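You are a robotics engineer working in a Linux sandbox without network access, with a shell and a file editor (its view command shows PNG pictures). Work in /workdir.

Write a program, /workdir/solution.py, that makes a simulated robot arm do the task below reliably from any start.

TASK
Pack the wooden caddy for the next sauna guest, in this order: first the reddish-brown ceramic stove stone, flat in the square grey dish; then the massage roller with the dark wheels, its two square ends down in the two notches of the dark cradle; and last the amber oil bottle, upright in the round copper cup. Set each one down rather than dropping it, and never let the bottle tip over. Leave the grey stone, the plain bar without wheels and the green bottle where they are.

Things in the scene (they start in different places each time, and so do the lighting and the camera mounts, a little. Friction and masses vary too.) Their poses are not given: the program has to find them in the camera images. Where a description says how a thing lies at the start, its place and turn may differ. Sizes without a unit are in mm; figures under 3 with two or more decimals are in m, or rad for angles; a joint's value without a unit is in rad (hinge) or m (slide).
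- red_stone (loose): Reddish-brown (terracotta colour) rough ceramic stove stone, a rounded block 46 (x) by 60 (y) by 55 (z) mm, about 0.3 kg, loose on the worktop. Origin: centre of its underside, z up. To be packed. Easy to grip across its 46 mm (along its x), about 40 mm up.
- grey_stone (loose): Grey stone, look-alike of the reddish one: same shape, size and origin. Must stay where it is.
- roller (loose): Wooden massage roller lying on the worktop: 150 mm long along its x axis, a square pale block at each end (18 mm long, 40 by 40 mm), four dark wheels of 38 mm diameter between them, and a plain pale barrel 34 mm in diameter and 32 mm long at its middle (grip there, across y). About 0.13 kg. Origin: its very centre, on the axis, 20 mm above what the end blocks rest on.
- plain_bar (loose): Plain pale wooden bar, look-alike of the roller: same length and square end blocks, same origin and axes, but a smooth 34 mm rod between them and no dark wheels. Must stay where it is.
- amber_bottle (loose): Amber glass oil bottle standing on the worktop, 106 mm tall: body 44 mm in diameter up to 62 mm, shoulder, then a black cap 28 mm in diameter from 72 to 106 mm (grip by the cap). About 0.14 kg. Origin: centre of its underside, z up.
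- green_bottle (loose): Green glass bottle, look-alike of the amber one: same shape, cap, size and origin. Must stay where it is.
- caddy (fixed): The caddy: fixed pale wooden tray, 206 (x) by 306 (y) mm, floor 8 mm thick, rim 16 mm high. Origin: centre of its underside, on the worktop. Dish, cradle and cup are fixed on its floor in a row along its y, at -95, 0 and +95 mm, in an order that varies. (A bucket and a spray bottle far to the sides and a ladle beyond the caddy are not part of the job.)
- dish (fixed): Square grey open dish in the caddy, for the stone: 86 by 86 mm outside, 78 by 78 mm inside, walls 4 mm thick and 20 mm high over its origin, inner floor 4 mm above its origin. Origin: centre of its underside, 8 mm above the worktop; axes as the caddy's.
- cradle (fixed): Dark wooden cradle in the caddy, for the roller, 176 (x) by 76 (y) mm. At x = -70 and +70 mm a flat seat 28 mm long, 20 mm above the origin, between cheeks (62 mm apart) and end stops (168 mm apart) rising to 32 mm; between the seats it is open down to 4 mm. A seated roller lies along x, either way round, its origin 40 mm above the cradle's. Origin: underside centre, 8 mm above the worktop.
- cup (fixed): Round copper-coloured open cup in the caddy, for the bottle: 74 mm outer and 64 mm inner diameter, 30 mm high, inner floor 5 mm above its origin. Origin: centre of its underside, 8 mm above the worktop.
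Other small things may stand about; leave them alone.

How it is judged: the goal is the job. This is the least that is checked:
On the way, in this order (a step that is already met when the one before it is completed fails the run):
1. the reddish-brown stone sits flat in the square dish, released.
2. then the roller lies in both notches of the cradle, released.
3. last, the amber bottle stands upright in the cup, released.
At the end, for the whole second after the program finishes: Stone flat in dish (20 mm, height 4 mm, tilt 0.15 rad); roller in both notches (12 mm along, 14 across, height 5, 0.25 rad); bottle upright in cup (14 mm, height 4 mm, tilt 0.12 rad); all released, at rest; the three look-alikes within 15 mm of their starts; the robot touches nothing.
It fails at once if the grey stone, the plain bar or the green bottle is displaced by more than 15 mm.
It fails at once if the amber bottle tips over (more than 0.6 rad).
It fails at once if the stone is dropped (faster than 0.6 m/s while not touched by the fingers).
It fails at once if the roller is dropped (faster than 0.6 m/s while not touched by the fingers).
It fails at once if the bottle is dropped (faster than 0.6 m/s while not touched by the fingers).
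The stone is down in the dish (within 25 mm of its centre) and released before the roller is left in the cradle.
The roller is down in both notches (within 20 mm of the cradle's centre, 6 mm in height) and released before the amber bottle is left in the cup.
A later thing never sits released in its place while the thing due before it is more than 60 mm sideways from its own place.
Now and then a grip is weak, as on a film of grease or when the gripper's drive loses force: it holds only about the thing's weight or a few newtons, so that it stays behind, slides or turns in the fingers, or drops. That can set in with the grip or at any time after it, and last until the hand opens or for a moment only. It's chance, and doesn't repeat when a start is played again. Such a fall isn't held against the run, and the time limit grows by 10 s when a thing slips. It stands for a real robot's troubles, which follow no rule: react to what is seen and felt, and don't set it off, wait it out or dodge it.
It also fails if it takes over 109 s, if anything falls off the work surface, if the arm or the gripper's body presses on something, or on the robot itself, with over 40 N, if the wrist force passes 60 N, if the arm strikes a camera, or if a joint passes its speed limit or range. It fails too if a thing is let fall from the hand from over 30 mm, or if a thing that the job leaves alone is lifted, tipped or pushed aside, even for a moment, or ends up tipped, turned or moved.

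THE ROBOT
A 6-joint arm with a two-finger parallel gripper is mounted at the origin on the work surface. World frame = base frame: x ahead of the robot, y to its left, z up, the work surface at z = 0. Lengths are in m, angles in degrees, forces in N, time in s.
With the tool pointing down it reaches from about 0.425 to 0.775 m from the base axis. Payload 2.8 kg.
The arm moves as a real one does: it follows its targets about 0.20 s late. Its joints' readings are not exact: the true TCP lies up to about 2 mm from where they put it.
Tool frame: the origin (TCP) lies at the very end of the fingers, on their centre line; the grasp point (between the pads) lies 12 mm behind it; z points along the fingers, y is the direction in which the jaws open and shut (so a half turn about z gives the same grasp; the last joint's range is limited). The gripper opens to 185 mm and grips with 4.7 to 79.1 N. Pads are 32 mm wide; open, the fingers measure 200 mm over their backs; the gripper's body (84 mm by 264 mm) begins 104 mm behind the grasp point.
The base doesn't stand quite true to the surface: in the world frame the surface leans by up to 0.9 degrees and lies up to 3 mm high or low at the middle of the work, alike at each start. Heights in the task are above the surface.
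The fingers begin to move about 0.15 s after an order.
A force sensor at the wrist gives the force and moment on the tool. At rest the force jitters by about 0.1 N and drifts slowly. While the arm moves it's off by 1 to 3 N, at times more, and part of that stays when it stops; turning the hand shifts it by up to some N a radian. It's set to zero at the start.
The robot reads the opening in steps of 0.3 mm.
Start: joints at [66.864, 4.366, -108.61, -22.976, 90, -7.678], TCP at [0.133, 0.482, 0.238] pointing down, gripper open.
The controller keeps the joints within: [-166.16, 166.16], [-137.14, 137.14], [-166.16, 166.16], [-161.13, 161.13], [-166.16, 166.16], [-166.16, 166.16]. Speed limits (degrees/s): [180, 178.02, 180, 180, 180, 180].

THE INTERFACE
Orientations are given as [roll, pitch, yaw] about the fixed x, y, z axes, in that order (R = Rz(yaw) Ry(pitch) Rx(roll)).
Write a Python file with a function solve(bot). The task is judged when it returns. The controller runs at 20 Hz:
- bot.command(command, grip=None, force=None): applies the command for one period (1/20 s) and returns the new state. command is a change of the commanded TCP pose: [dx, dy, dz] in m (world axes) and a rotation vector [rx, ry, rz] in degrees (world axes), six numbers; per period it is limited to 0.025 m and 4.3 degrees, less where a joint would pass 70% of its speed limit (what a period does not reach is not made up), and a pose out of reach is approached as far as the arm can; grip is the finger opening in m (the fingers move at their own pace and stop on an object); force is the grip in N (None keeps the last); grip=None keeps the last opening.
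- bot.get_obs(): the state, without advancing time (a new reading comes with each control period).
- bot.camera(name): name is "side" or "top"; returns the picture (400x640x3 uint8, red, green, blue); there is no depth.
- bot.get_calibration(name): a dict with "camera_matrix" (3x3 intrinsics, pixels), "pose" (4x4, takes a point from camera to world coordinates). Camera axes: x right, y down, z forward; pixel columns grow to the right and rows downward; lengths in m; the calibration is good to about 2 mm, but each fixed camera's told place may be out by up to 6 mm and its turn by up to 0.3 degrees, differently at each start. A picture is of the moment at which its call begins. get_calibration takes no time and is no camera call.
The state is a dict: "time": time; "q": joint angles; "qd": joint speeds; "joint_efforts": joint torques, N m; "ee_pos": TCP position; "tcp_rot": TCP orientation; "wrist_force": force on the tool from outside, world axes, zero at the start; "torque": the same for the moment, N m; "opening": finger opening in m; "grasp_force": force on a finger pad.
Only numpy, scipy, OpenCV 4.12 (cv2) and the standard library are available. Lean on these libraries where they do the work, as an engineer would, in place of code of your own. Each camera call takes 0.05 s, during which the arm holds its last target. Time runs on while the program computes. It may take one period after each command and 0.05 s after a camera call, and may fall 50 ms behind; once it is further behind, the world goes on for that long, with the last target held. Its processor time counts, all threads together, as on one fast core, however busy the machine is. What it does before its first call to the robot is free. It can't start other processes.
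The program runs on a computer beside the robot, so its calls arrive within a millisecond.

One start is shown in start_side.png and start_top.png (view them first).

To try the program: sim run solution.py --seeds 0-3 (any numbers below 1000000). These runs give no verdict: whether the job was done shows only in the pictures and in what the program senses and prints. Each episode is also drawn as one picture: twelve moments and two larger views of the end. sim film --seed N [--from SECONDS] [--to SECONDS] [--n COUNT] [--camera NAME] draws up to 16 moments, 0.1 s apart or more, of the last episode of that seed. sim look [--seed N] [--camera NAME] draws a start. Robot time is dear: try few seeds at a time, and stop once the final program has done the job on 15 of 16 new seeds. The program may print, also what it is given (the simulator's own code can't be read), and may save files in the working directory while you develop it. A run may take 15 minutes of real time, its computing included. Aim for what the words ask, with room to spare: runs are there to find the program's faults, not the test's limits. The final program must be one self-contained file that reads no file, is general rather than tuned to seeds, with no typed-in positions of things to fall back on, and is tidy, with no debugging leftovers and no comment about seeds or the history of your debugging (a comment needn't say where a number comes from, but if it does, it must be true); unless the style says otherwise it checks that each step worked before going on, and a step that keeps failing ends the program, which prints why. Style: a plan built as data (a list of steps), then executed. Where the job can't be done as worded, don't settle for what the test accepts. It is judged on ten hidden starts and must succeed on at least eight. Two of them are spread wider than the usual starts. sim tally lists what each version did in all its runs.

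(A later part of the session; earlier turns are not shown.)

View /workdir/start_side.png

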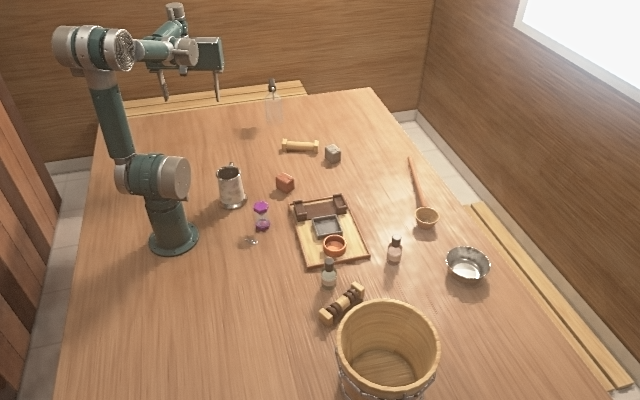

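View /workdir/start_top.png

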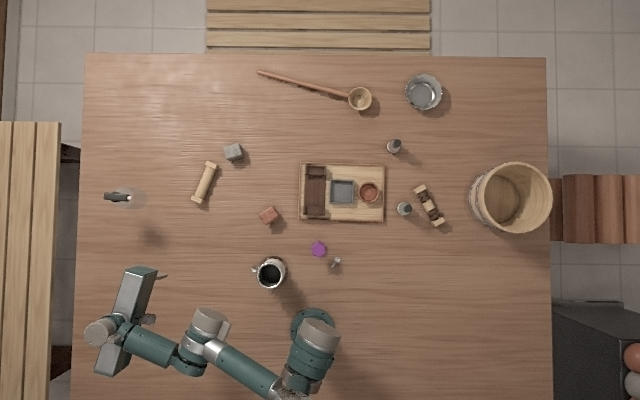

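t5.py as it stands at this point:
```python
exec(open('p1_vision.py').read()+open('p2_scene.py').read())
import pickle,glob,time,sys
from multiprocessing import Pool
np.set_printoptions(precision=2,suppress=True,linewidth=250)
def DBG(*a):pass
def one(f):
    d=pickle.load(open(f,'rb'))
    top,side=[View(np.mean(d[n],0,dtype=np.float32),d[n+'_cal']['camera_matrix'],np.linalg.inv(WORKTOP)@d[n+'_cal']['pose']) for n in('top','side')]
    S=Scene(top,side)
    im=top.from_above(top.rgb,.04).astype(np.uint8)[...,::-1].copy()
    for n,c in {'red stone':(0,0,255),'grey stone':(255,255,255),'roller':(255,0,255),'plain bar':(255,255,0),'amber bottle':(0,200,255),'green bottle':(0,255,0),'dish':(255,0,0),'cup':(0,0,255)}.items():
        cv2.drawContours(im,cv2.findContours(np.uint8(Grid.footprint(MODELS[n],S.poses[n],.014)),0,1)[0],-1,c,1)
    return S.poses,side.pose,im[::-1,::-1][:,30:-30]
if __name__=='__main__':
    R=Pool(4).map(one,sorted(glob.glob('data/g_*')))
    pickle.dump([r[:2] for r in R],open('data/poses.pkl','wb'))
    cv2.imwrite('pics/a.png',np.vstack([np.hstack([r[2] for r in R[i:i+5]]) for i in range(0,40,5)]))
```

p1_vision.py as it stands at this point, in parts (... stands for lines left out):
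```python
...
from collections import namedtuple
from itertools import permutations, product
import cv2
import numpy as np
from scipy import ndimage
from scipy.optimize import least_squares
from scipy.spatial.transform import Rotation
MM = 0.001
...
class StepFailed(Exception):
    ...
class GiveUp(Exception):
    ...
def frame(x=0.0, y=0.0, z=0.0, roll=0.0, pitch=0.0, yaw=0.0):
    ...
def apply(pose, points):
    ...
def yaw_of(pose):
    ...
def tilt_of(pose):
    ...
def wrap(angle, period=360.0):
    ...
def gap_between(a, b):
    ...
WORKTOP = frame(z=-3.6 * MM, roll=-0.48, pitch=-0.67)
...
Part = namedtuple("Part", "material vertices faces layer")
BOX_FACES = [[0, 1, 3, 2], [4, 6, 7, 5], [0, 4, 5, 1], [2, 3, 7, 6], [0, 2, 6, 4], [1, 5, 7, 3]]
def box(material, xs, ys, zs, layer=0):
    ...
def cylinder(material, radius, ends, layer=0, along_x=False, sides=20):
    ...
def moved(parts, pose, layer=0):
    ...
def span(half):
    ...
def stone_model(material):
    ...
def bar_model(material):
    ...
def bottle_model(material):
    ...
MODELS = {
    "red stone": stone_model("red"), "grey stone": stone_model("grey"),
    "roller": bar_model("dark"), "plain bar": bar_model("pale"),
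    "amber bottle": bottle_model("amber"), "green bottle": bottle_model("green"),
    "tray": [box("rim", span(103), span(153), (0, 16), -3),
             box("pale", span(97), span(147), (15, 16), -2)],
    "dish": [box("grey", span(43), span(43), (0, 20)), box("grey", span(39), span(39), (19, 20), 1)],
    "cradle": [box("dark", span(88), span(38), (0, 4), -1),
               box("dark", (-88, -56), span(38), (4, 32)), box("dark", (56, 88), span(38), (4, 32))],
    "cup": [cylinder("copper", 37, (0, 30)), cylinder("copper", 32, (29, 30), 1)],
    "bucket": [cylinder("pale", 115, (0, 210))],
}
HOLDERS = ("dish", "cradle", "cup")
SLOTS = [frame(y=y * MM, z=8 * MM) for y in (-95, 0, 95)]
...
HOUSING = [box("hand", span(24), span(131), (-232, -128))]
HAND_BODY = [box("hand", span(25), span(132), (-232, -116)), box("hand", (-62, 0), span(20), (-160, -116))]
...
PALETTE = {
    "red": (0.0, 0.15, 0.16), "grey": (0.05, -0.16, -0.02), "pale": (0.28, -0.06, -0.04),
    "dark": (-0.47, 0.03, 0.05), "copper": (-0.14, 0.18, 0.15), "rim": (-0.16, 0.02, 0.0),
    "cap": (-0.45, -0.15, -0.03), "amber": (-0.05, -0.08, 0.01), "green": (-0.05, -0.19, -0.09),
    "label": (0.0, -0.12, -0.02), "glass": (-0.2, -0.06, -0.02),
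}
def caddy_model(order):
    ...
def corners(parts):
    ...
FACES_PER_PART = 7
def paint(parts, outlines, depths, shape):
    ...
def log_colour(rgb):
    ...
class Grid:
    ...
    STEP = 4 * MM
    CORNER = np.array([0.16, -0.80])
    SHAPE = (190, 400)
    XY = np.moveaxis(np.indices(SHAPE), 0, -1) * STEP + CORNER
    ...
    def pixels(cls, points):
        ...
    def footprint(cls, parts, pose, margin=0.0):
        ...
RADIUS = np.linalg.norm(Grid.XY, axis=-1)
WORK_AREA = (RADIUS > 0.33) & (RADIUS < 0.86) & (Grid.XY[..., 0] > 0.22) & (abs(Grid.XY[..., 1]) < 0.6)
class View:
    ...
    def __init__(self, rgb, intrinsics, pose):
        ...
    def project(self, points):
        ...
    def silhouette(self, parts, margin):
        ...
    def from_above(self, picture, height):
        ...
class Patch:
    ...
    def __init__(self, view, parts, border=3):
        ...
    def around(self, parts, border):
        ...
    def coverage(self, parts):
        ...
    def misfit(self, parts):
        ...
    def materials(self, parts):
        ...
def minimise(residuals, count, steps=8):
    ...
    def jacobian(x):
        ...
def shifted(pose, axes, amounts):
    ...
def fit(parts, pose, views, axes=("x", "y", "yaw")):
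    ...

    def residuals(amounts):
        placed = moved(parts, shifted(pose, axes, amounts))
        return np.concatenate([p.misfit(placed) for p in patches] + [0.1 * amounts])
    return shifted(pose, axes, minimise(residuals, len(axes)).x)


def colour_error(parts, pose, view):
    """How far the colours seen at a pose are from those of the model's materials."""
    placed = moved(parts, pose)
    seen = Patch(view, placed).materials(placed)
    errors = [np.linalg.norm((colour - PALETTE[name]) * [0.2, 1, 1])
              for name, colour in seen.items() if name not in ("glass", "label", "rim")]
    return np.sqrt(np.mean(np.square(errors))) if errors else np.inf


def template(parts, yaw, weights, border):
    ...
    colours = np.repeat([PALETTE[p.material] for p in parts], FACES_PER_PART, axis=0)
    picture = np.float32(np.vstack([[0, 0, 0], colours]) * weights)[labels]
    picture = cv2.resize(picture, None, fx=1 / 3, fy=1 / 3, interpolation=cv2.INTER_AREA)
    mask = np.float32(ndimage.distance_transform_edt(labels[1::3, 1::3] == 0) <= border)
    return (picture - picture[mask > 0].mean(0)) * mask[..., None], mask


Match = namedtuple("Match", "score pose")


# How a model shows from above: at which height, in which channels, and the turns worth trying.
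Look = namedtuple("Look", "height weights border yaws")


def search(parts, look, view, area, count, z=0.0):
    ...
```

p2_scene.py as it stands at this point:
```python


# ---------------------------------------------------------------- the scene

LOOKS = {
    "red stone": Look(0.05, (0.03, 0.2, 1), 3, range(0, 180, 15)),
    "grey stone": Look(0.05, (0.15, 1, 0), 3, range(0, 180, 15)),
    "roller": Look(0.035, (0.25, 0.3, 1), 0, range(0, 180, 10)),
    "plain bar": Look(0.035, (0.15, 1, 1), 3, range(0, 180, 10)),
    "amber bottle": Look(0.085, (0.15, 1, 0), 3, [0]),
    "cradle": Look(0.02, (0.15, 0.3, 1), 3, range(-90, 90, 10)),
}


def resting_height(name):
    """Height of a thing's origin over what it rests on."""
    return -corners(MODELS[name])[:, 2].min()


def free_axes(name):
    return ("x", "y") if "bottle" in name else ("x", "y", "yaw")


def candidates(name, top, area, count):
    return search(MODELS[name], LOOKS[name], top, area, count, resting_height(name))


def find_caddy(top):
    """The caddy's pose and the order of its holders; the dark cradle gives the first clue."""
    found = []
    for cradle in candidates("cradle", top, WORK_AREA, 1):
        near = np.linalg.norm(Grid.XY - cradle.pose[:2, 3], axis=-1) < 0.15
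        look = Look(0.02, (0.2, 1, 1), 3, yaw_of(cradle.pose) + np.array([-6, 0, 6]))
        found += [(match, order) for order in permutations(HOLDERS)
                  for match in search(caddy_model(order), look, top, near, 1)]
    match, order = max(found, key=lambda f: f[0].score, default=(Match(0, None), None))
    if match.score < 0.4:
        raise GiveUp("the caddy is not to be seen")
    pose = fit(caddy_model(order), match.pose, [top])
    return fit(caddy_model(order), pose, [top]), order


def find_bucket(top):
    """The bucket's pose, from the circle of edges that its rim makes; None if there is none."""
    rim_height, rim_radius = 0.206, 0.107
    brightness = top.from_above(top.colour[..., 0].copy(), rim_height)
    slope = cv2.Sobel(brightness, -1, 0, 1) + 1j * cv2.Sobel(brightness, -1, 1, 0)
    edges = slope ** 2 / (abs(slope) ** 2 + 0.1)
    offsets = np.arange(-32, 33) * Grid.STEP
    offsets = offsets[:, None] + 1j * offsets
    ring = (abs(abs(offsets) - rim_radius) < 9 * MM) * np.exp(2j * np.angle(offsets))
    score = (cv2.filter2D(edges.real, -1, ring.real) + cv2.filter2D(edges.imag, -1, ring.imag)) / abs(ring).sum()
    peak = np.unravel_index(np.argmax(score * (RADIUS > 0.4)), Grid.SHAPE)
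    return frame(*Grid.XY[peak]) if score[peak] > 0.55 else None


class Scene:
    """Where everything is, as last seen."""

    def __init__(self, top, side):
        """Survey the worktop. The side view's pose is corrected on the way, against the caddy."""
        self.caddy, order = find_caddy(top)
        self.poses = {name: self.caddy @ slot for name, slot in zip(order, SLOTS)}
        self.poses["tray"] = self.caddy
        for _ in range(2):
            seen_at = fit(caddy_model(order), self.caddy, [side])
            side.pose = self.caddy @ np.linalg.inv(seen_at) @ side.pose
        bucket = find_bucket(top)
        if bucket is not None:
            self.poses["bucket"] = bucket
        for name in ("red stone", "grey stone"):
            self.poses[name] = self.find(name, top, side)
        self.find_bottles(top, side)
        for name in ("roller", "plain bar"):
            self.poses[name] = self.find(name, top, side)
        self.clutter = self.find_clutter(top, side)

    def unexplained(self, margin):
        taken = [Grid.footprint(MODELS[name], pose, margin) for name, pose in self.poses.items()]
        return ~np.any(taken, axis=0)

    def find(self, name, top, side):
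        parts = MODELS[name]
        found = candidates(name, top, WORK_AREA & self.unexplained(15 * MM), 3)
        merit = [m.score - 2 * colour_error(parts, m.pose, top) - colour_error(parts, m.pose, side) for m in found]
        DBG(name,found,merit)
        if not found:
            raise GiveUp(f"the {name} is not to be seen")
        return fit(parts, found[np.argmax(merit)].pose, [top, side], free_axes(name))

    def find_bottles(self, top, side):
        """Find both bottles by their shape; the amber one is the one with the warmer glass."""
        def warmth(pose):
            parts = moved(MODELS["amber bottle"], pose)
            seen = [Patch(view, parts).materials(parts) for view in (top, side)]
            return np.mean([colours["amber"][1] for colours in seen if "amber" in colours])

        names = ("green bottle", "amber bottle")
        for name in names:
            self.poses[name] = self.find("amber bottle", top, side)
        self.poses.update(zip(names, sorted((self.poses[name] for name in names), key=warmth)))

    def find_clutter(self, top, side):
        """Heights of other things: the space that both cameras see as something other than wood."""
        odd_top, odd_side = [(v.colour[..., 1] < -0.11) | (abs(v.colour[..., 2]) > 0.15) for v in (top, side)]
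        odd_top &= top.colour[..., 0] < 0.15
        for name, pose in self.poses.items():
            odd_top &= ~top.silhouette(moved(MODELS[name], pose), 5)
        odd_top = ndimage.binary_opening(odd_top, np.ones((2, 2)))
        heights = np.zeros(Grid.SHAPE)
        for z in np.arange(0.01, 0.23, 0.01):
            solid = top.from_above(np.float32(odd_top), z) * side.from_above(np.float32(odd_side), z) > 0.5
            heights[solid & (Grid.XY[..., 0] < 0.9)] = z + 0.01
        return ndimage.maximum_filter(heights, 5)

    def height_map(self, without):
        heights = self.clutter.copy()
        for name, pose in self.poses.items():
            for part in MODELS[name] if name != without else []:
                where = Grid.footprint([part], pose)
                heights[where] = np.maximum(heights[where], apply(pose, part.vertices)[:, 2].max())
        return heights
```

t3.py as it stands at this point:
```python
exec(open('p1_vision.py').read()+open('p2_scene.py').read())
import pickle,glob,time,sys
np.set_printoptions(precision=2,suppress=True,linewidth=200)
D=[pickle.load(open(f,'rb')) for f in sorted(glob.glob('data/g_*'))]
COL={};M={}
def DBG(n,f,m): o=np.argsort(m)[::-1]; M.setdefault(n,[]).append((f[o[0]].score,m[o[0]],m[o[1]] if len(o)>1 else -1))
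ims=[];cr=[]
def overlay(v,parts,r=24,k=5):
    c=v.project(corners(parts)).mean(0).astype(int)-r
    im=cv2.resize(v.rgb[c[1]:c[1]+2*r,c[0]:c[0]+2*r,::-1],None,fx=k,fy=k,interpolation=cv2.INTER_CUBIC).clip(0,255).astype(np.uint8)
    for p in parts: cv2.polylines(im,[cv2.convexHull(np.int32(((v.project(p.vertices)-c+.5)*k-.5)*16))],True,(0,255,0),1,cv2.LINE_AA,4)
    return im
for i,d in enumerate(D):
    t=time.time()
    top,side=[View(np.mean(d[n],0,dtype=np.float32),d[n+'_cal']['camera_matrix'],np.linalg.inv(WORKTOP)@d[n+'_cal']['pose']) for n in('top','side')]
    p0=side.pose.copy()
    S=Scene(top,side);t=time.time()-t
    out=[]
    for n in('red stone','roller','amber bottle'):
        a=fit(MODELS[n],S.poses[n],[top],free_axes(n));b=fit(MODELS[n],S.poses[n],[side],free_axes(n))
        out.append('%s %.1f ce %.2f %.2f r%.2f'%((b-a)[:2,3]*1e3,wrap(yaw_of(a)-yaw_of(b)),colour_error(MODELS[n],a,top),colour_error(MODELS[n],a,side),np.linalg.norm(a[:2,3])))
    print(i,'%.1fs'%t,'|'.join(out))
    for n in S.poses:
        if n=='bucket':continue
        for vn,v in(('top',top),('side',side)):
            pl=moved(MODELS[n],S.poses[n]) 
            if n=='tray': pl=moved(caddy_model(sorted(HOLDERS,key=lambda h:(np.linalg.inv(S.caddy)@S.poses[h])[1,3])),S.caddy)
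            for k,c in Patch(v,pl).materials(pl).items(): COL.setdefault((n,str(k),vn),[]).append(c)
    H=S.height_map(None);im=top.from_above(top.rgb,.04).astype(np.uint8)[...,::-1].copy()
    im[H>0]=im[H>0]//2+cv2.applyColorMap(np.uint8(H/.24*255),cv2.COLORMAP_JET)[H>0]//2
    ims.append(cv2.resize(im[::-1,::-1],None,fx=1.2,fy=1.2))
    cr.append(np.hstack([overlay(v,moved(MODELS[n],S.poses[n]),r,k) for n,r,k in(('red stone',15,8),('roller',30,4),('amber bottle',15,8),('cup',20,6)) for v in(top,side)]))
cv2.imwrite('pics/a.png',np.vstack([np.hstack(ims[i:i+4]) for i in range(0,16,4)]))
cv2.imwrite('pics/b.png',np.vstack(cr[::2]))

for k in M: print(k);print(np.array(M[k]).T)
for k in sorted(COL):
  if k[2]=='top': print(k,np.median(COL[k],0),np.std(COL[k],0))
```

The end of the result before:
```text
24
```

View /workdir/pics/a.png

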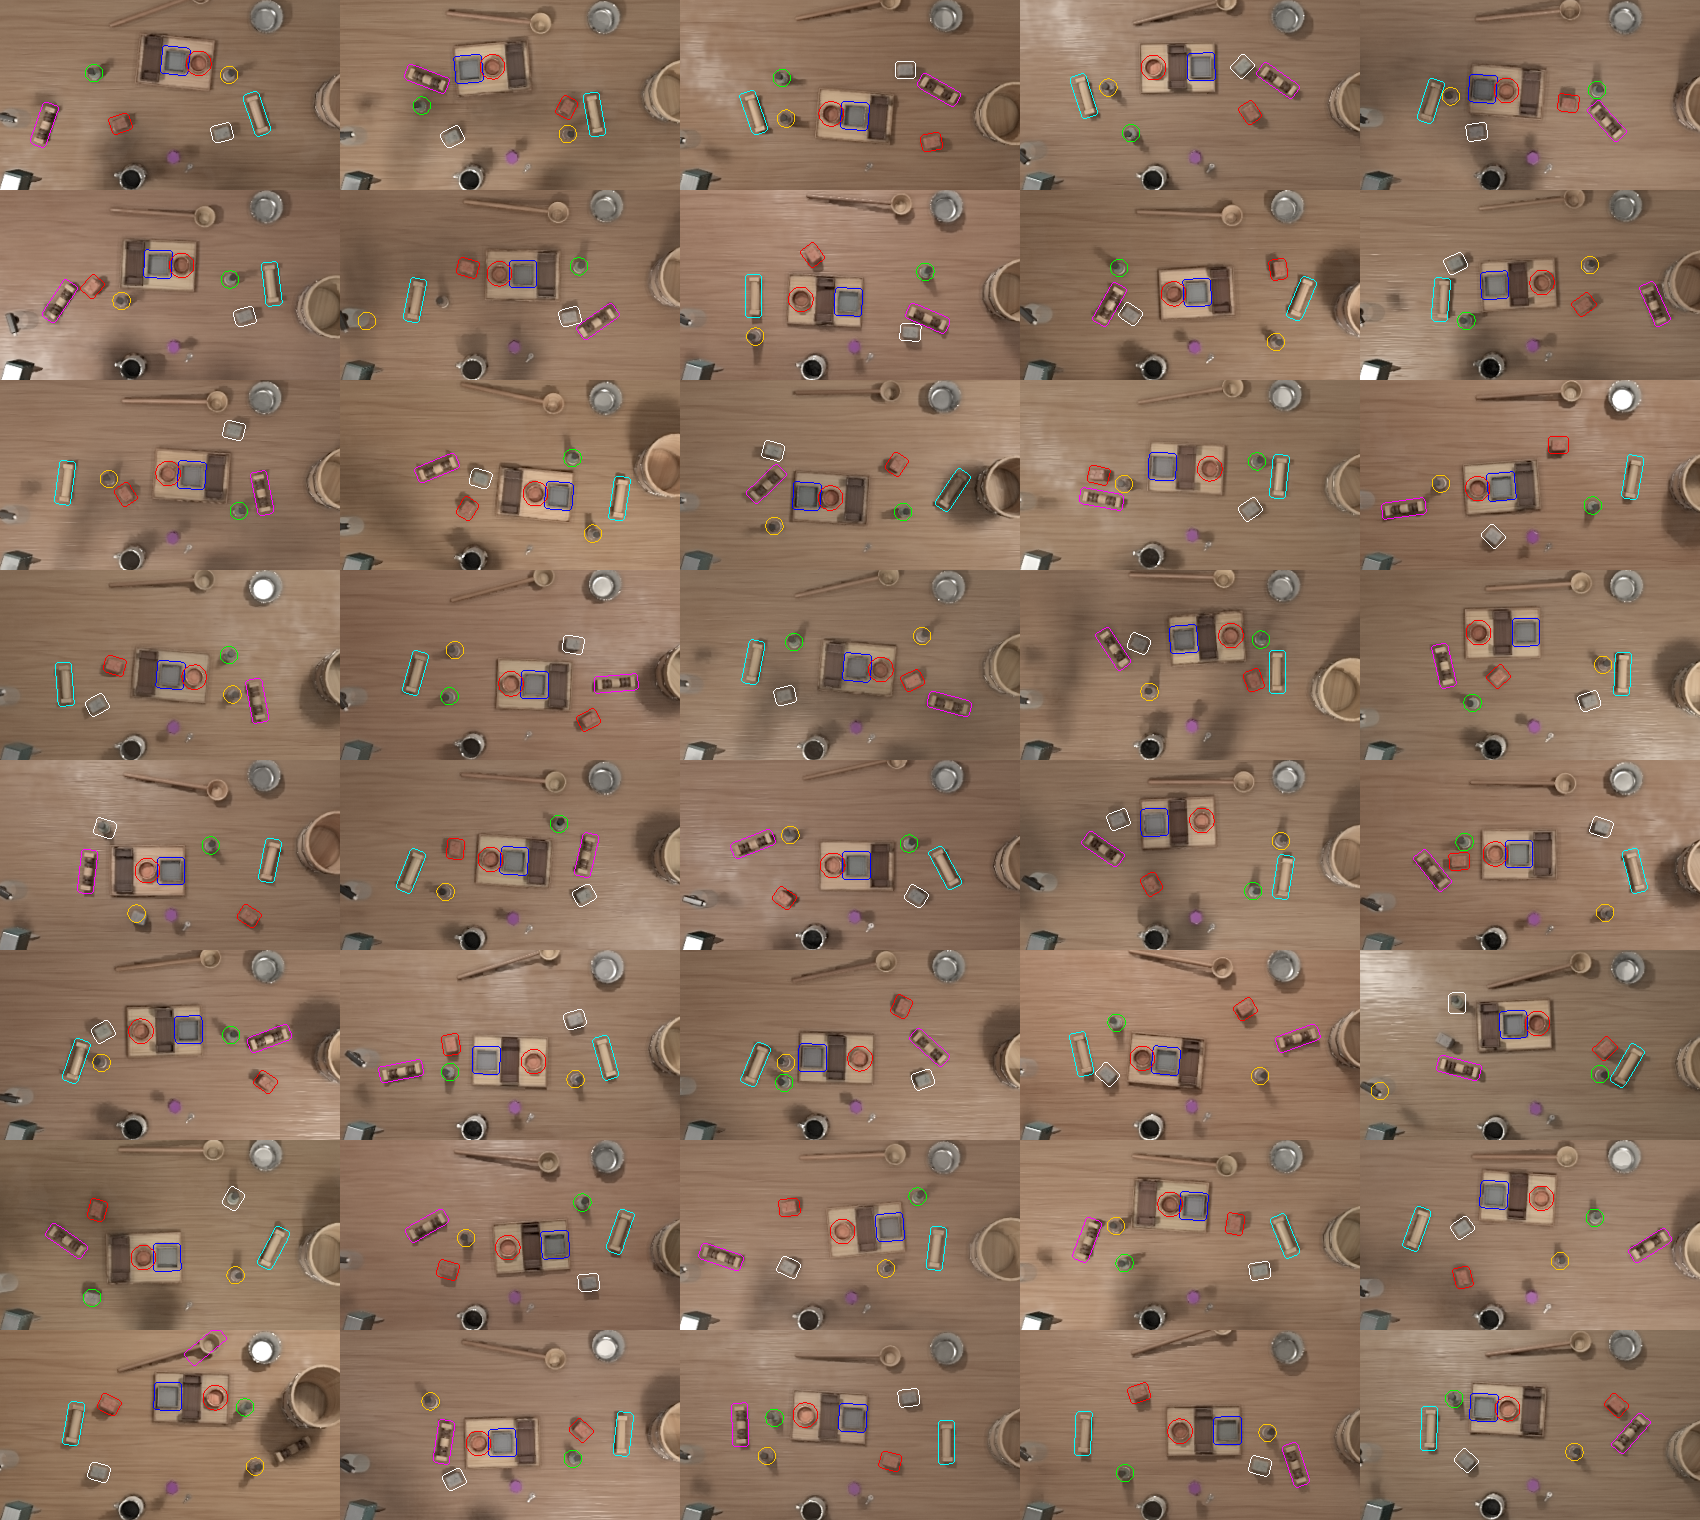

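```bash
cd /workdir; python3 - <<'E'
s=open('p1_vision.py').read()
a=s.index('def colour_error');b=s.index('Match = named')
s=s[:a]+'''def correlation(picture, pattern, mask):
    """Normalised correlation of a masked pattern at each pixel; faint look-alikes score low."""
    pattern = np.float32((pattern - pattern[mask].mean(0)) * mask[..., None])
    mask, channels, energy = np.float32(mask), cv2.split(picture), np.sum(pattern ** 2)
    match = sum(cv2.filter2D(c, -1, p) for c, p in zip(channels, cv2.split(pattern)))
    spread = cv2.filter2D(sum(c * c for c in channels), -1, mask)
    spread -= sum(cv2.filter2D(c, -1, mask) ** 2 for c in channels) / mask.sum()
    return match / np.sqrt((spread + 0.2 * energy) * energy + 1e-12)


def label_colours(parts):
    return np.vstack([[0, 0, 0], np.repeat([PALETTE[p.material] for p in parts], FACES_PER_PART, axis=0)])


def likeness(parts, look, pose, view):
    """How much the picture looks like the model, within two pixels of the pose (1 at best)."""
    parts = moved(parts, pose)
    patch = Patch(view, parts, border=5)
    labels, share = patch.coverage(parts)
    mask = patch.around(parts, look.border)
    if not mask.any():
        return 0.0
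    pattern = cv2.GaussianBlur(share @ label_colours(parts)[labels] * look.weights, (3, 3), 0.6)
    scores = correlation(view.colour[patch.window] * np.float32(look.weights), pattern, mask)
    return ndimage.maximum_filter(scores, 5)[patch.shape[0] // 2, patch.shape[1] // 2]


def template(parts, look, yaw):
    """The model's colours from straight above at Grid scale, and the mask of what counts."""
    parts = moved(parts, frame(yaw=yaw))
    half = np.ceil(abs(corners(parts)[:, :2]).max(0) / Grid.STEP).astype(int) + look.border
    outlines = [((p.vertices[:, :2] / Grid.STEP + half + 0.5) * 3 - 0.5)[:, ::-1] for p in parts]
    labels = paint(parts, outlines, [-p.vertices[:, 2].max() for p in parts], (2 * half + 1) * 3)
    picture = (label_colours(parts) * look.weights)[labels]
    return (cv2.resize(picture, None, fx=1 / 3, fy=1 / 3, interpolation=cv2.INTER_AREA),
            ndimage.distance_transform_edt(labels[1::3, 1::3] == 0) <= look.border)


def search(parts, look, view, area, count, z=0.0):
    """The poses in the area at which the top picture looks most like the model, best first."""
    if not area.any():
        return []
    window = ndimage.find_objects(ndimage.maximum_filter(area, 71).astype(int))[0]
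    plan = view.from_above(view.colour, look.height)[window] * np.float32(look.weights)
    scores = np.array([correlation(plan, *template(parts, look, yaw)) for yaw in look.yaws])
    best = np.where(area[window], scores.max(0), -1)
    peaks = np.argwhere((best == ndimage.maximum_filter(best, 13)) & (best > 0))
    peaks = sorted(map(tuple, peaks), key=lambda p: -best[p])[:count]
    return [Match(best[p], frame(*Grid.XY[window][p], z, yaw=look.yaws[np.argmax(scores[:, p[0], p[1]])]))
            for p in peaks]
'''
s=s.replace("def correlation(",'''# How a model is recognised: the height at which it shows from above, the weights of the colour
# channels, the pixels of surrounding worktop that count, and the turns worth trying.
Look = namedtuple("Look", "height weights border yaws")
Match = namedtuple("Match", "score pose")


def correlation(''').replace("\nFL=0.25","")
open('p1_vision.py','w').write(s)
s=open('p2_scene.py').read()
s=s.replace("merit = [m.score - 2 * colour_error(parts, m.pose, top) - colour_error(parts, m.pose, side) for m in found]","merit = [sum(likeness(parts, LOOKS[name], m.pose, view) for view in (top, side)) for m in found]").replace("(15 * MM), 3)","(15 * MM), 6)")
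s=s.replace('''        for name in ("red stone", "grey stone"):
            self.poses[name] = self.find(name, top, side)
        self.find_bottles(top, side)
        for name in ("roller", "plain bar"):''','''        self.find_bottles(top, side)
        for name in ("red stone", "grey stone", "roller", "plain bar"):''').replace("Look(0.085, (0.15, 1, 0)","Look(0.085, (0.25, 1, 0)")
open('p2_scene.py','w').write(s)
s=open('t5.py').read()
s=s.replace("def DBG(*a):pass","M=[]\ndef DBG(n,f,m):\n    o=np.argsort(m)[::-1]; k=2 if n=='amber bottle' and len(M)%6==0 else 1; M.append((m[o[0]],m[o[k]],o[0]))").replace("im[::-1,::-1][:,30:-30]","im[::-1,::-1][:,30:-30],M[-6:]")
s+="    M=np.array([r[3] for r in R])\n    for k in range(6): print(M[:,k,0]);print(M[:,k,0]-M[:,k,1]);print(M[:,k,2].astype(int),'\\n')\n"
open('t5.py','w').write(s)
E
OPENBLAS_NUM_THREADS=1 python3 t5.py
```

View /workdir/pics/a.png

```text
[1.04 1.12 0.84 0.98 1.18 1.14 1.08 1.06 1.23 0.98 1.06 1.15 1.29 1.11 1.14 1.05 1.2  1.11 1.08 1.25 0.86 1.33 1.08 1.13 1.19 1.27 1.03 1.24 1.   0.71 1.13 0.96 1.03 1.   1.15 1.   1.18 0.93 1.07 0.89]
[0.64 0.54 0.46 0.55 0.64 0.71 0.66 0.59 0.67 0.43 0.62 0.45 0.6  0.71 0.61 0.48 0.7  0.76 0.54 0.66 0.37 0.82 0.53 0.45 0.46 0.61 0.37 0.68 0.45 0.13 0.67 0.48 0.63 0.51 0.65 0.33 0.68 0.45 0.53 0.45]
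[1 0 0 0 0 1 0 0 1 1 0 0 0 0 0 0 0 0 0 0 0 0 0 0 0 0 0 0 1 1 0 0 0 0 0 0 0 0 0 0] 

[1.01 1.   0.67 0.6  0.95 0.87 0.87 0.93 0.98 0.89 0.92 0.83 1.04 0.61 0.99 1.02 1.02 1.02 0.94 0.95 0.86 1.14 0.76 0.93 1.   1.06 0.93 1.05 0.94 0.66 0.97 0.96 0.86 0.81 0.91 0.79 1.02 0.72 0.95 0.88]
[0.61 0.42 0.29 0.17 0.41 0.43 0.45 0.46 0.42 0.34 0.49 0.13 0.35 0.2  0.46 0.44 0.53 0.67 0.39 0.35 0.37 0.64 0.21 0.24 0.27 0.4  0.27 0.49 0.4  0.08 0.51 0.48 0.46 0.32 0.42 0.12 0.52 0.24 0.41 0.44]
[0 0 0 0 0 0 0 0 0 0 0 0 0 0 0 0 0 0 0 0 0 0 0 0 0 0 0 0 0 0 0 0 0 0 0 0 0 0 0 0] 

[1.55 1.6  1.62 1.43 1.68 1.28 1.64 1.47 1.59 1.59 1.57 1.67 1.6  1.34 1.49 1.71 1.49 1.63 1.69 1.61 1.57 1.65 1.45 1.64 1.45 1.39 1.53 1.66 1.48 1.53 1.73 1.54 1.61 1.62 1.69 1.68 1.65 1.53 1.44 1.59]
[1.22 1.05 1.2  1.04 1.35 0.74 1.3  1.05 1.09 1.15 1.17 1.22 1.22 0.91 0.94 1.34 0.94 1.23 1.   1.16 1.31 1.15 0.92 1.28 1.02 0.96 1.09 1.22 1.   1.26 1.26 0.97 1.18 1.06 1.34 1.29 1.09 1.18 1.05 1.03]
[0 0 0 0 0 0 0 0 0 0 0 0 0 0 0 0 0 0 0 0 0 0 0 0 0 0 0 0 0 0 0 0 0 0 0 0 0 0 0 0] 

[1.38 1.37 1.22 1.05 1.39 1.33 1.4  1.43 1.37 1.21 1.46 1.61 1.65 1.29 1.48 1.44 1.42 1.43 1.35 1.46 1.04 1.43 1.27 1.4  1.4  1.68 1.19 1.46 1.37 0.66 1.47 1.33 1.25 1.5  1.53 1.61 1.54 0.95 1.48 1.2 ]
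[0.73 0.8  0.7  0.47 0.77 0.65 0.55 1.   0.45 0.73 0.91 0.96 1.2  0.62 0.87 0.85 0.59 0.9  0.77 0.83 0.49 0.43 0.69 0.68 0.59 0.95 0.64 0.95 0.8  0.14 0.85 0.72 0.67 0.84 0.94 0.94 0.65 0.36 0.99 0.61]
[0 0 0 0 0 0 0 0 0 0 0 0 0 0 0 0 0 0 0 0 2 0 0 0 0 0 0 0 0 0 0 0 0 0 0 0 0 0 0 0] 

[1.01 0.92 1.   1.14 1.26 1.11 1.12 1.14 1.24 0.93 1.34 1.2  1.34 1.08 1.15 1.11 1.29 1.18 1.27 1.32 1.06 1.29 0.96 1.17 1.25 1.2  0.94 1.27 1.03 0.88 1.21 1.3  0.9  1.07 0.98 1.26 1.26 1.13 1.22 0.99]
[0.16 0.15 0.08 0.22 0.48 0.41 0.26 0.2  0.32 0.2  0.54 0.37 0.43 0.12 0.39 0.47 0.48 0.26 0.3  0.42 0.1  0.47 0.04 0.38 0.49 0.42 0.11 0.42 0.09 0.11 0.46 0.42 0.06 0.26 0.06 0.4  0.37 0.2  0.35 0.33]
[0 0 1 0 0 0 0 0 0 0 0 0 0 1 0 0 0 0 0 0 0 0 0 0 0 0 0 0 1 0 0 0 0 0 0 0 0 0 0 0] 

[1.08 1.29 0.91 0.95 0.72 1.04 1.15 1.17 1.11 0.78 1.18 1.13 0.82 1.19 1.08 1.13 1.5  1.1  1.26 1.23 0.95 1.45 1.19 0.94 0.98 1.25 1.21 1.24 0.9  0.84 0.63 1.13 1.33 1.26 1.43 1.32 0.9  1.21 1.04 0.96]
[0.49 0.58 0.29 0.26 0.06 0.38 0.56 0.39 0.44 0.02 0.61 0.26 0.02 0.54 0.31 0.41 0.79 0.5  0.63 0.65 0.19 0.79 0.58 0.17 0.32 0.61 0.57 0.5  0.08 0.07 0.03 0.29 0.68 0.65 0.48 0.58 0.31 0.47 0.35 0.28]
[0 0 0 0 0 0 0 0 0 0 0 0 2 0 0 0 0 0 0 0 0 0 0 0 0 0 0 0 0 0 0 0 0 0 0 0 0 0 0 0]
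```

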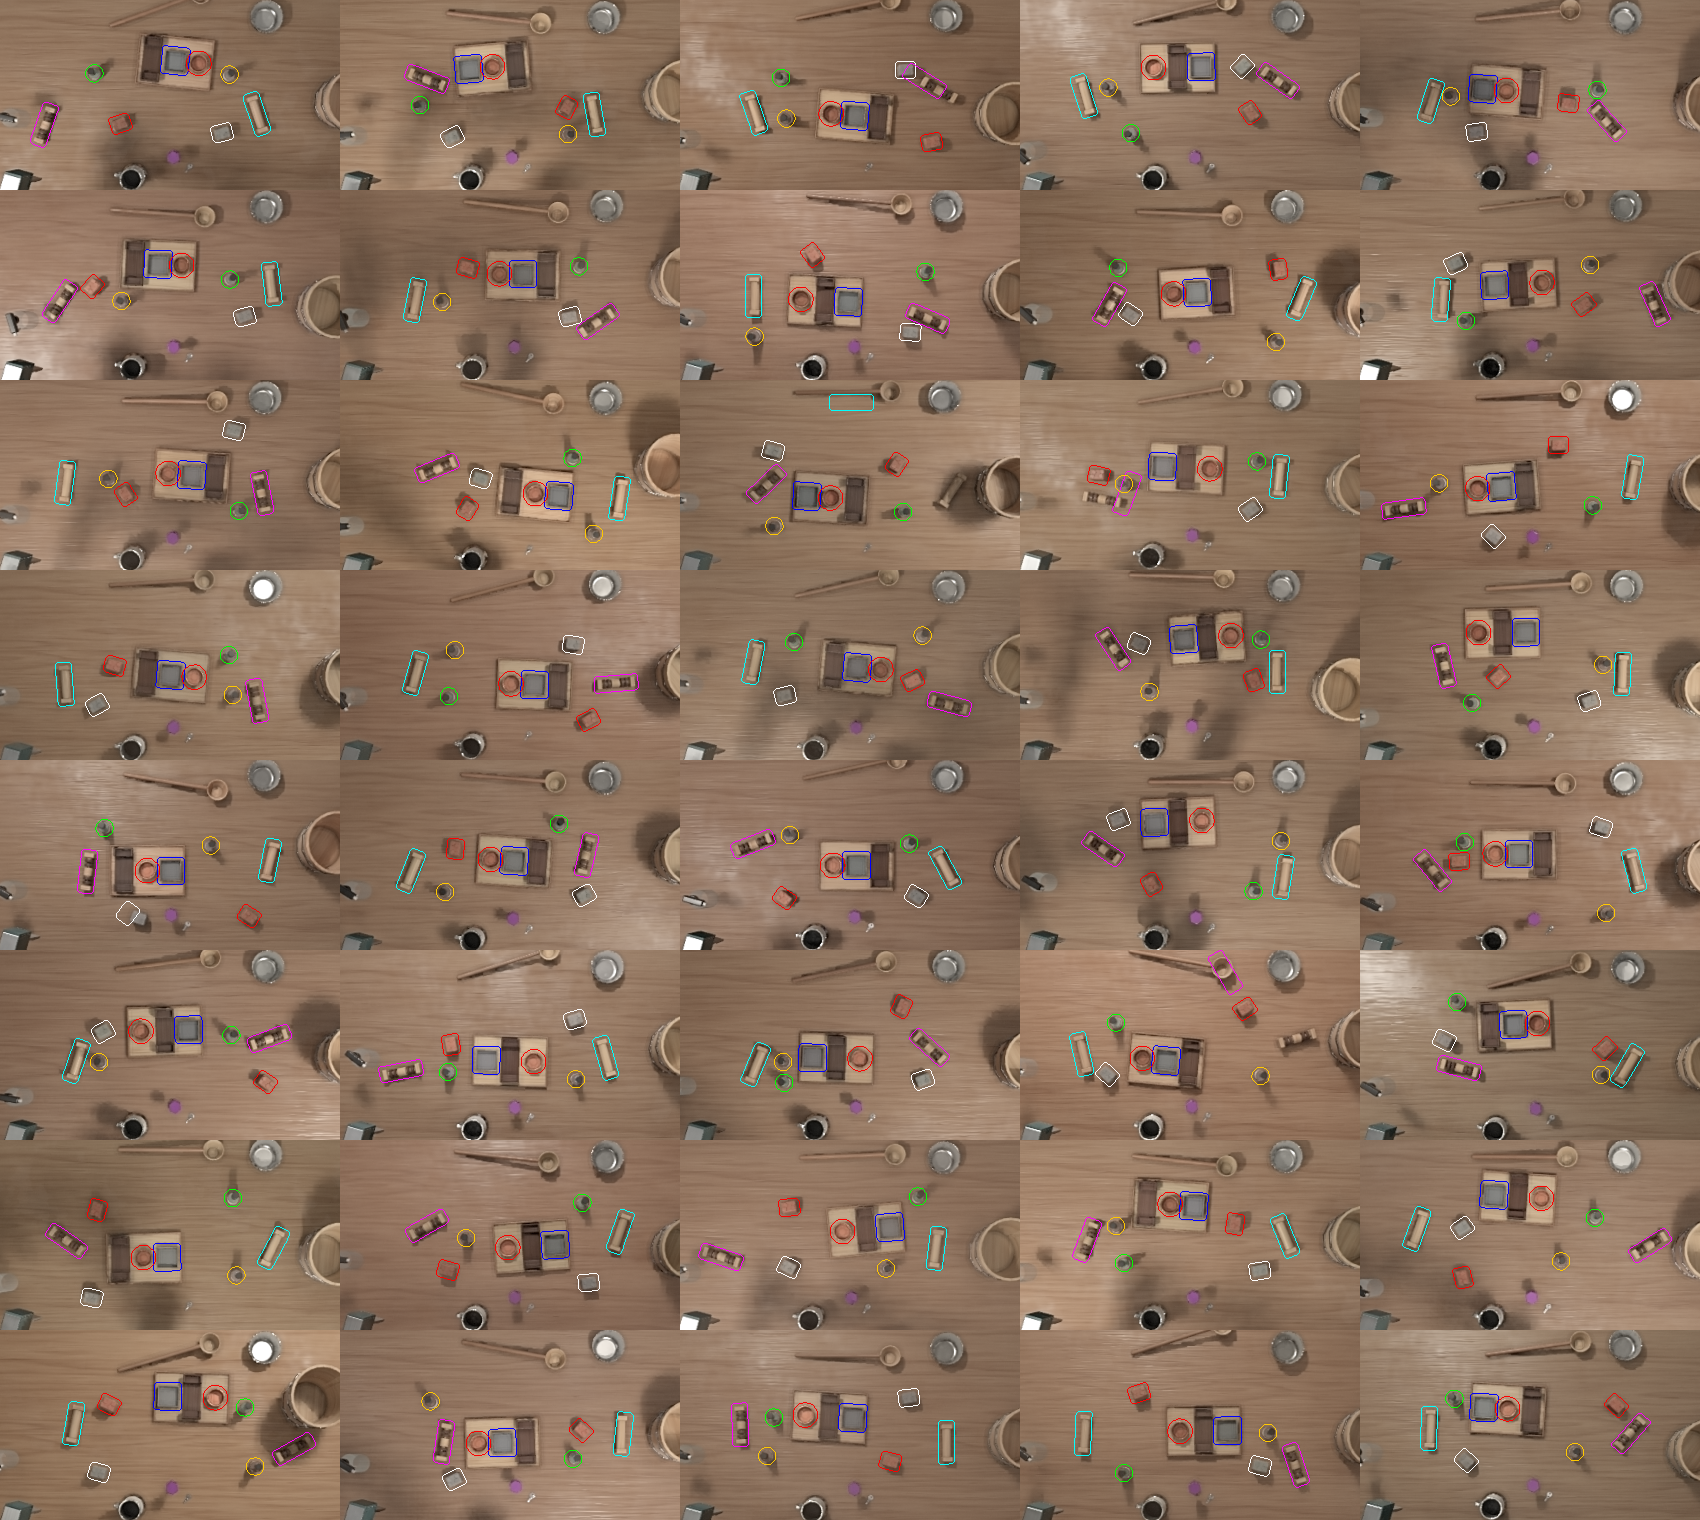

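```bash
cd /workdir; cat > t6.py <<'E'
exec(open('p1_vision.py').read()+open('p2_scene.py').read())
import pickle,glob,time,sys
from multiprocessing import Pool
np.set_printoptions(precision=2,suppress=True,linewidth=250)
P=pickle.load(open('data/poses.pkl','rb'));F=sorted(glob.glob('data/g_*'))
fix={(2,'roller'):(.56,-.36),(13,'roller'):(.44,.352),(28,'roller'):(.54,-.43),(12,'plain bar'):(.46,-.42),(20,'grey stone'):(.3,.14)}
CF=[('roller',Look(.035,w,b,range(0,180,10))) for w in[(.25,.3,1),(.25,1,1),(.15,.3,1),(.1,0,1),(.25,0,0)] for b in(0,1,2,3)]
CF+=[('plain bar',Look(.035,w,b,range(0,180,10))) for w in[(.15,1,1),(.3,.5,.5),(.05,1,1)] for b in(1,2,3)]
CF+=[('amber bottle',Look(h,w,b,[0])) for h in (.085,) for w in[(.25,1,0),(.15,1,0),(.35,1,0),(.25,1,-0.5)] for b in(0,1,2,3)]
def one(i):
    d=pickle.load(open(F[i],'rb'));poses,sp=P[i]
    top=View(np.mean(d['top'],0,dtype=np.float32),d['top_cal']['camera_matrix'],np.linalg.inv(WORKTOP)@d['top_cal']['pose'])
    side=View(np.mean(d['side'],0,dtype=np.float32),d['side_cal']['camera_matrix'],sp)
    out=[]
    for n,look in CF:
        ex=['tray','bucket']+(['green bottle'] if 'bottle' in n else ['green bottle','amber bottle','red stone','grey stone']+(['roller'] if n!='roller' and (i,'roller') not in fix else []))
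        area=WORK_AREA&(RADIUS<.8)&~np.any([Grid.footprint(MODELS[k],poses[k],.015) for k in ex if k in poses],0)
        c=search(MODELS[n],look,top,area,6,resting_height(n));t=fix.get((i,n),poses[n][:2,3])
        ok=np.array([np.linalg.norm(m.pose[:2,3]-t)<.03 for m in c])
        L=np.array([[likeness(MODELS[n],look,m.pose,v) for v in(top,side)] for m in c])
        out.append([ (lambda s:s[ok].max()-s[~ok].max())(L@w) if ok.any() else -1 for w in([1,0],[.7,.3],[.5,.5])])
    return out
if __name__=='__main__':
    R=np.array(Pool(4).map(one,range(40)))
    for k,c in enumerate(CF): print(c[0],c[1][:3],*[np.sort(R[:,k,j])[[0,1,3,20]] for j in range(3)],R[:,k,1].argmin())
E
OPENBLAS_NUM_THREADS=1 OPENCV_FOR_THREADS_NUM=1 python3 t6.py
```

```text
roller (0.035, (0.25, 0.3, 1), 0) [0.06 0.07 0.09 0.21] [0.02 0.03 0.07 0.18] [-0.06 -0.04  0.03  0.16] 2
roller (0.035, (0.25, 0.3, 1), 1) [0.04 0.05 0.08 0.19] [0.01 0.03 0.05 0.17] [-0.07 -0.05  0.02  0.15] 2
roller (0.035, (0.25, 0.3, 1), 2) [0.06 0.06 0.09 0.18] [0.02 0.03 0.06 0.17] [-0.06 -0.05  0.02  0.17] 2
roller (0.035, (0.25, 0.3, 1), 3) [0.07 0.08 0.1  0.19] [0.03 0.04 0.08 0.19] [-0.05 -0.04  0.05  0.17] 2
roller (0.035, (0.25, 1, 1), 0) [0.02 0.05 0.06 0.2 ] [-0.    0.03  0.04  0.18] [-0.06 -0.03 -0.01  0.16] 22
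roller (0.035, (0.25, 1, 1), 1) [0.01 0.03 0.04 0.18] [-0.01  0.03  0.04  0.16] [-0.06 -0.03 -0.02  0.16] 22
roller (0.035, (0.25, 1, 1), 2) [0.02 0.04 0.05 0.18] [-0.01  0.04  0.04  0.17] [-0.06 -0.03 -0.    0.17] 22
roller (0.035, (0.25, 1, 1), 3) [0.03 0.05 0.06 0.19] [-0.    0.05  0.05  0.18] [-0.04 -0.02  0.03  0.17] 22
roller (0.035, (0.15, 0.3, 1), 0) [0.01 0.04 0.05 0.19] [-0.02 -0.01  0.03  0.16] [-0.08 -0.07 -0.02  0.13] 2
roller (0.035, (0.15, 0.3, 1), 1) [0.02 0.03 0.05 0.17] [-0.04 -0.01  0.03  0.14] [-0.08 -0.08 -0.02  0.12] 2
roller (0.035, (0.15, 0.3, 1), 2) [0.03 0.03 0.06 0.16] [0.   0.01 0.03 0.14] [-0.06 -0.05 -0.01  0.11] 2
roller (0.035, (0.15, 0.3, 1), 3) [0.04 0.05 0.07 0.17] [0.01 0.02 0.04 0.14] [-0.04 -0.02  0.01  0.12] 2
roller (0.035, (0.1, 0, 1), 0) [-0.08 -0.03 -0.02  0.15] [-0.1  -0.07 -0.03  0.13] [-0.12 -0.11 -0.06  0.1 ] 22
roller (0.035, (0.1, 0, 1), 1) [-0.07 -0.03 -0.03  0.13] [-0.09 -0.06 -0.02  0.12] [-0.11 -0.11 -0.06  0.08] 22
roller (0.035, (0.1, 0, 1), 2) [-0.05 -0.04  0.01  0.13] [-0.07 -0.04 -0.01  0.11] [-0.09 -0.08 -0.04  0.08] 22
roller (0.035, (0.1, 0, 1), 3) [-0.03 -0.03  0.02  0.13] [-0.05 -0.01 -0.    0.11] [-0.07 -0.05 -0.05  0.08] 22
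roller (0.035, (0.25, 0, 0), 0) [0.05 0.07 0.12 0.21] [-0.01  0.08  0.1   0.21] [-0.1   0.    0.08  0.2 ] 13
roller (0.035, (0.25, 0, 0), 1) [0.04 0.06 0.1  0.18] [-0.02  0.04  0.09  0.2 ] [-0.1  -0.04  0.07  0.18] 13
roller (0.035, (0.25, 0, 0), 2) [0.06 0.07 0.1  0.17] [-0.01  0.04  0.1   0.19] [-0.1  -0.04  0.06  0.19] 13
roller (0.035, (0.25, 0, 0), 3) [0.07 0.08 0.1  0.17] [-0.01  0.05  0.1   0.2 ] [-0.09 -0.03  0.06  0.2 ] 13
plain bar (0.035, (0.15, 1, 1), 1) [0.05 0.05 0.08 0.22] [0.01 0.04 0.06 0.22] [-0.01 -0.    0.    0.2 ] 23
plain bar (0.035, (0.15, 1, 1), 2) [0.08 0.09 0.12 0.28] [0.04 0.05 0.06 0.25] [-0.02 -0.01  0.02  0.23] 12
plain bar (0.035, (0.15, 1, 1), 3) [0.07 0.08 0.14 0.27] [0.03 0.05 0.09 0.26] [-0.01  0.01  0.03  0.23] 12
plain bar (0.035, (0.3, 0.5, 0.5), 1) [0.05 0.1  0.13 0.23] [0.   0.01 0.07 0.2 ] [-0.08 -0.04 -0.    0.17] 24
plain bar (0.035, (0.3, 0.5, 0.5), 2) [0.12 0.12 0.14 0.26] [0.02 0.06 0.06 0.23] [-0.07 -0.05  0.02  0.19] 12
plain bar (0.035, (0.3, 0.5, 0.5), 3) [0.06 0.11 0.11 0.25] [-0.03  0.04  0.05  0.23] [-0.09 -0.06  0.01  0.2 ] 12
plain bar (0.035, (0.05, 1, 1), 1) [-0.01  0.02  0.05  0.22] [-0.04 -0.03  0.05  0.21] [-0.07 -0.06  0.01  0.2 ] 23
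plain bar (0.035, (0.05, 1, 1), 2) [0.01 0.06 0.06 0.28] [0.   0.01 0.06 0.25] [-0.04 -0.01  0.01  0.21] 23
plain bar (0.035, (0.05, 1, 1), 3) [-0.    0.06  0.08  0.27] [0.04 0.05 0.06 0.26] [-0.03  0.01  0.02  0.22] 12
amber bottle (0.085, (0.25, 1, 0), 0) [-0.2  -0.16 -0.14  0.09] [-0.04 -0.04  0.01  0.18] [0.05 0.06 0.07 0.22] 24
amber bottle (0.085, (0.25, 1, 0), 1) [-0.23 -0.09 -0.03  0.14] [-0.08  0.01  0.06  0.2 ] [0.02 0.07 0.08 0.21] 13
amber bottle (0.085, (0.25, 1, 0), 2) [-0.09 -0.01  0.03  0.19] [0.01 0.06 0.1  0.22] [0.07 0.07 0.09 0.21] 13
amber bottle (0.085, (0.25, 1, 0), 3) [0.   0.02 0.04 0.2 ] [0.06 0.07 0.1  0.21] [0.06 0.07 0.09 0.21] 13
amber bottle (0.085, (0.15, 1, 0), 0) [-0.21 -0.16 -0.08  0.09] [-0.06 -0.06 -0.03  0.1 ] [-0.04 -0.03  0.    0.11] 3
amber bottle (0.085, (0.15, 1, 0), 1) [-0.02 -0.01  0.04  0.17] [0.01 0.02 0.05 0.16] [-0.02 -0.01  0.03  0.14] 3
amber bottle (0.085, (0.15, 1, 0), 2) [-0.08 -0.04  0.04  0.15] [-0.06  0.01  0.05  0.14] [-0.05 -0.01  0.01  0.13] 35
amber bottle (0.085, (0.15, 1, 0), 3) [-0.12 -0.08  0.    0.12] [-0.11 -0.05 -0.01  0.09] [-0.11 -0.05 -0.03  0.07] 35
amber bottle (0.085, (0.35, 1, 0), 0) [-0.38 -0.27 -0.22  0.04] [-0.14 -0.1  -0.04  0.16] [0.01 0.02 0.03 0.2 ] 13
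amber bottle (0.085, (0.35, 1, 0), 1) [-0.26 -0.18 -0.13  0.11] [-0.07 -0.02 -0.    0.2 ] [0.05 0.06 0.08 0.22] 13
amber bottle (0.085, (0.35, 1, 0), 2) [-0.17 -0.13 -0.06  0.14] [-0.02  0.02  0.05  0.22] [0.08 0.09 0.11 0.25] 13
amber bottle (0.085, (0.35, 1, 0), 3) [-0.11 -0.08 -0.01  0.17] [0.01 0.05 0.09 0.23] [0.08 0.12 0.13 0.26] 13
amber bottle (0.085, (0.25, 1, -0.5), 0) [-0.2  -0.15 -0.13  0.1 ] [-0.04 -0.03  0.01  0.19] [0.04 0.05 0.07 0.21] 24
amber bottle (0.085, (0.25, 1, -0.5), 1) [-0.23 -0.09 -0.02  0.15] [-0.08  0.01  0.07  0.19] [0.02 0.07 0.08 0.21] 13
amber bottle (0.085, (0.25, 1, -0.5), 2) [-0.09 -0.01  0.04  0.19] [0.   0.06 0.1  0.22] [0.07 0.07 0.1  0.22] 13
amber bottle (0.085, (0.25, 1, -0.5), 3) [0.   0.03 0.04 0.2 ] [0.06 0.06 0.1  0.22] [0.06 0.06 0.09 0.21] 13
```

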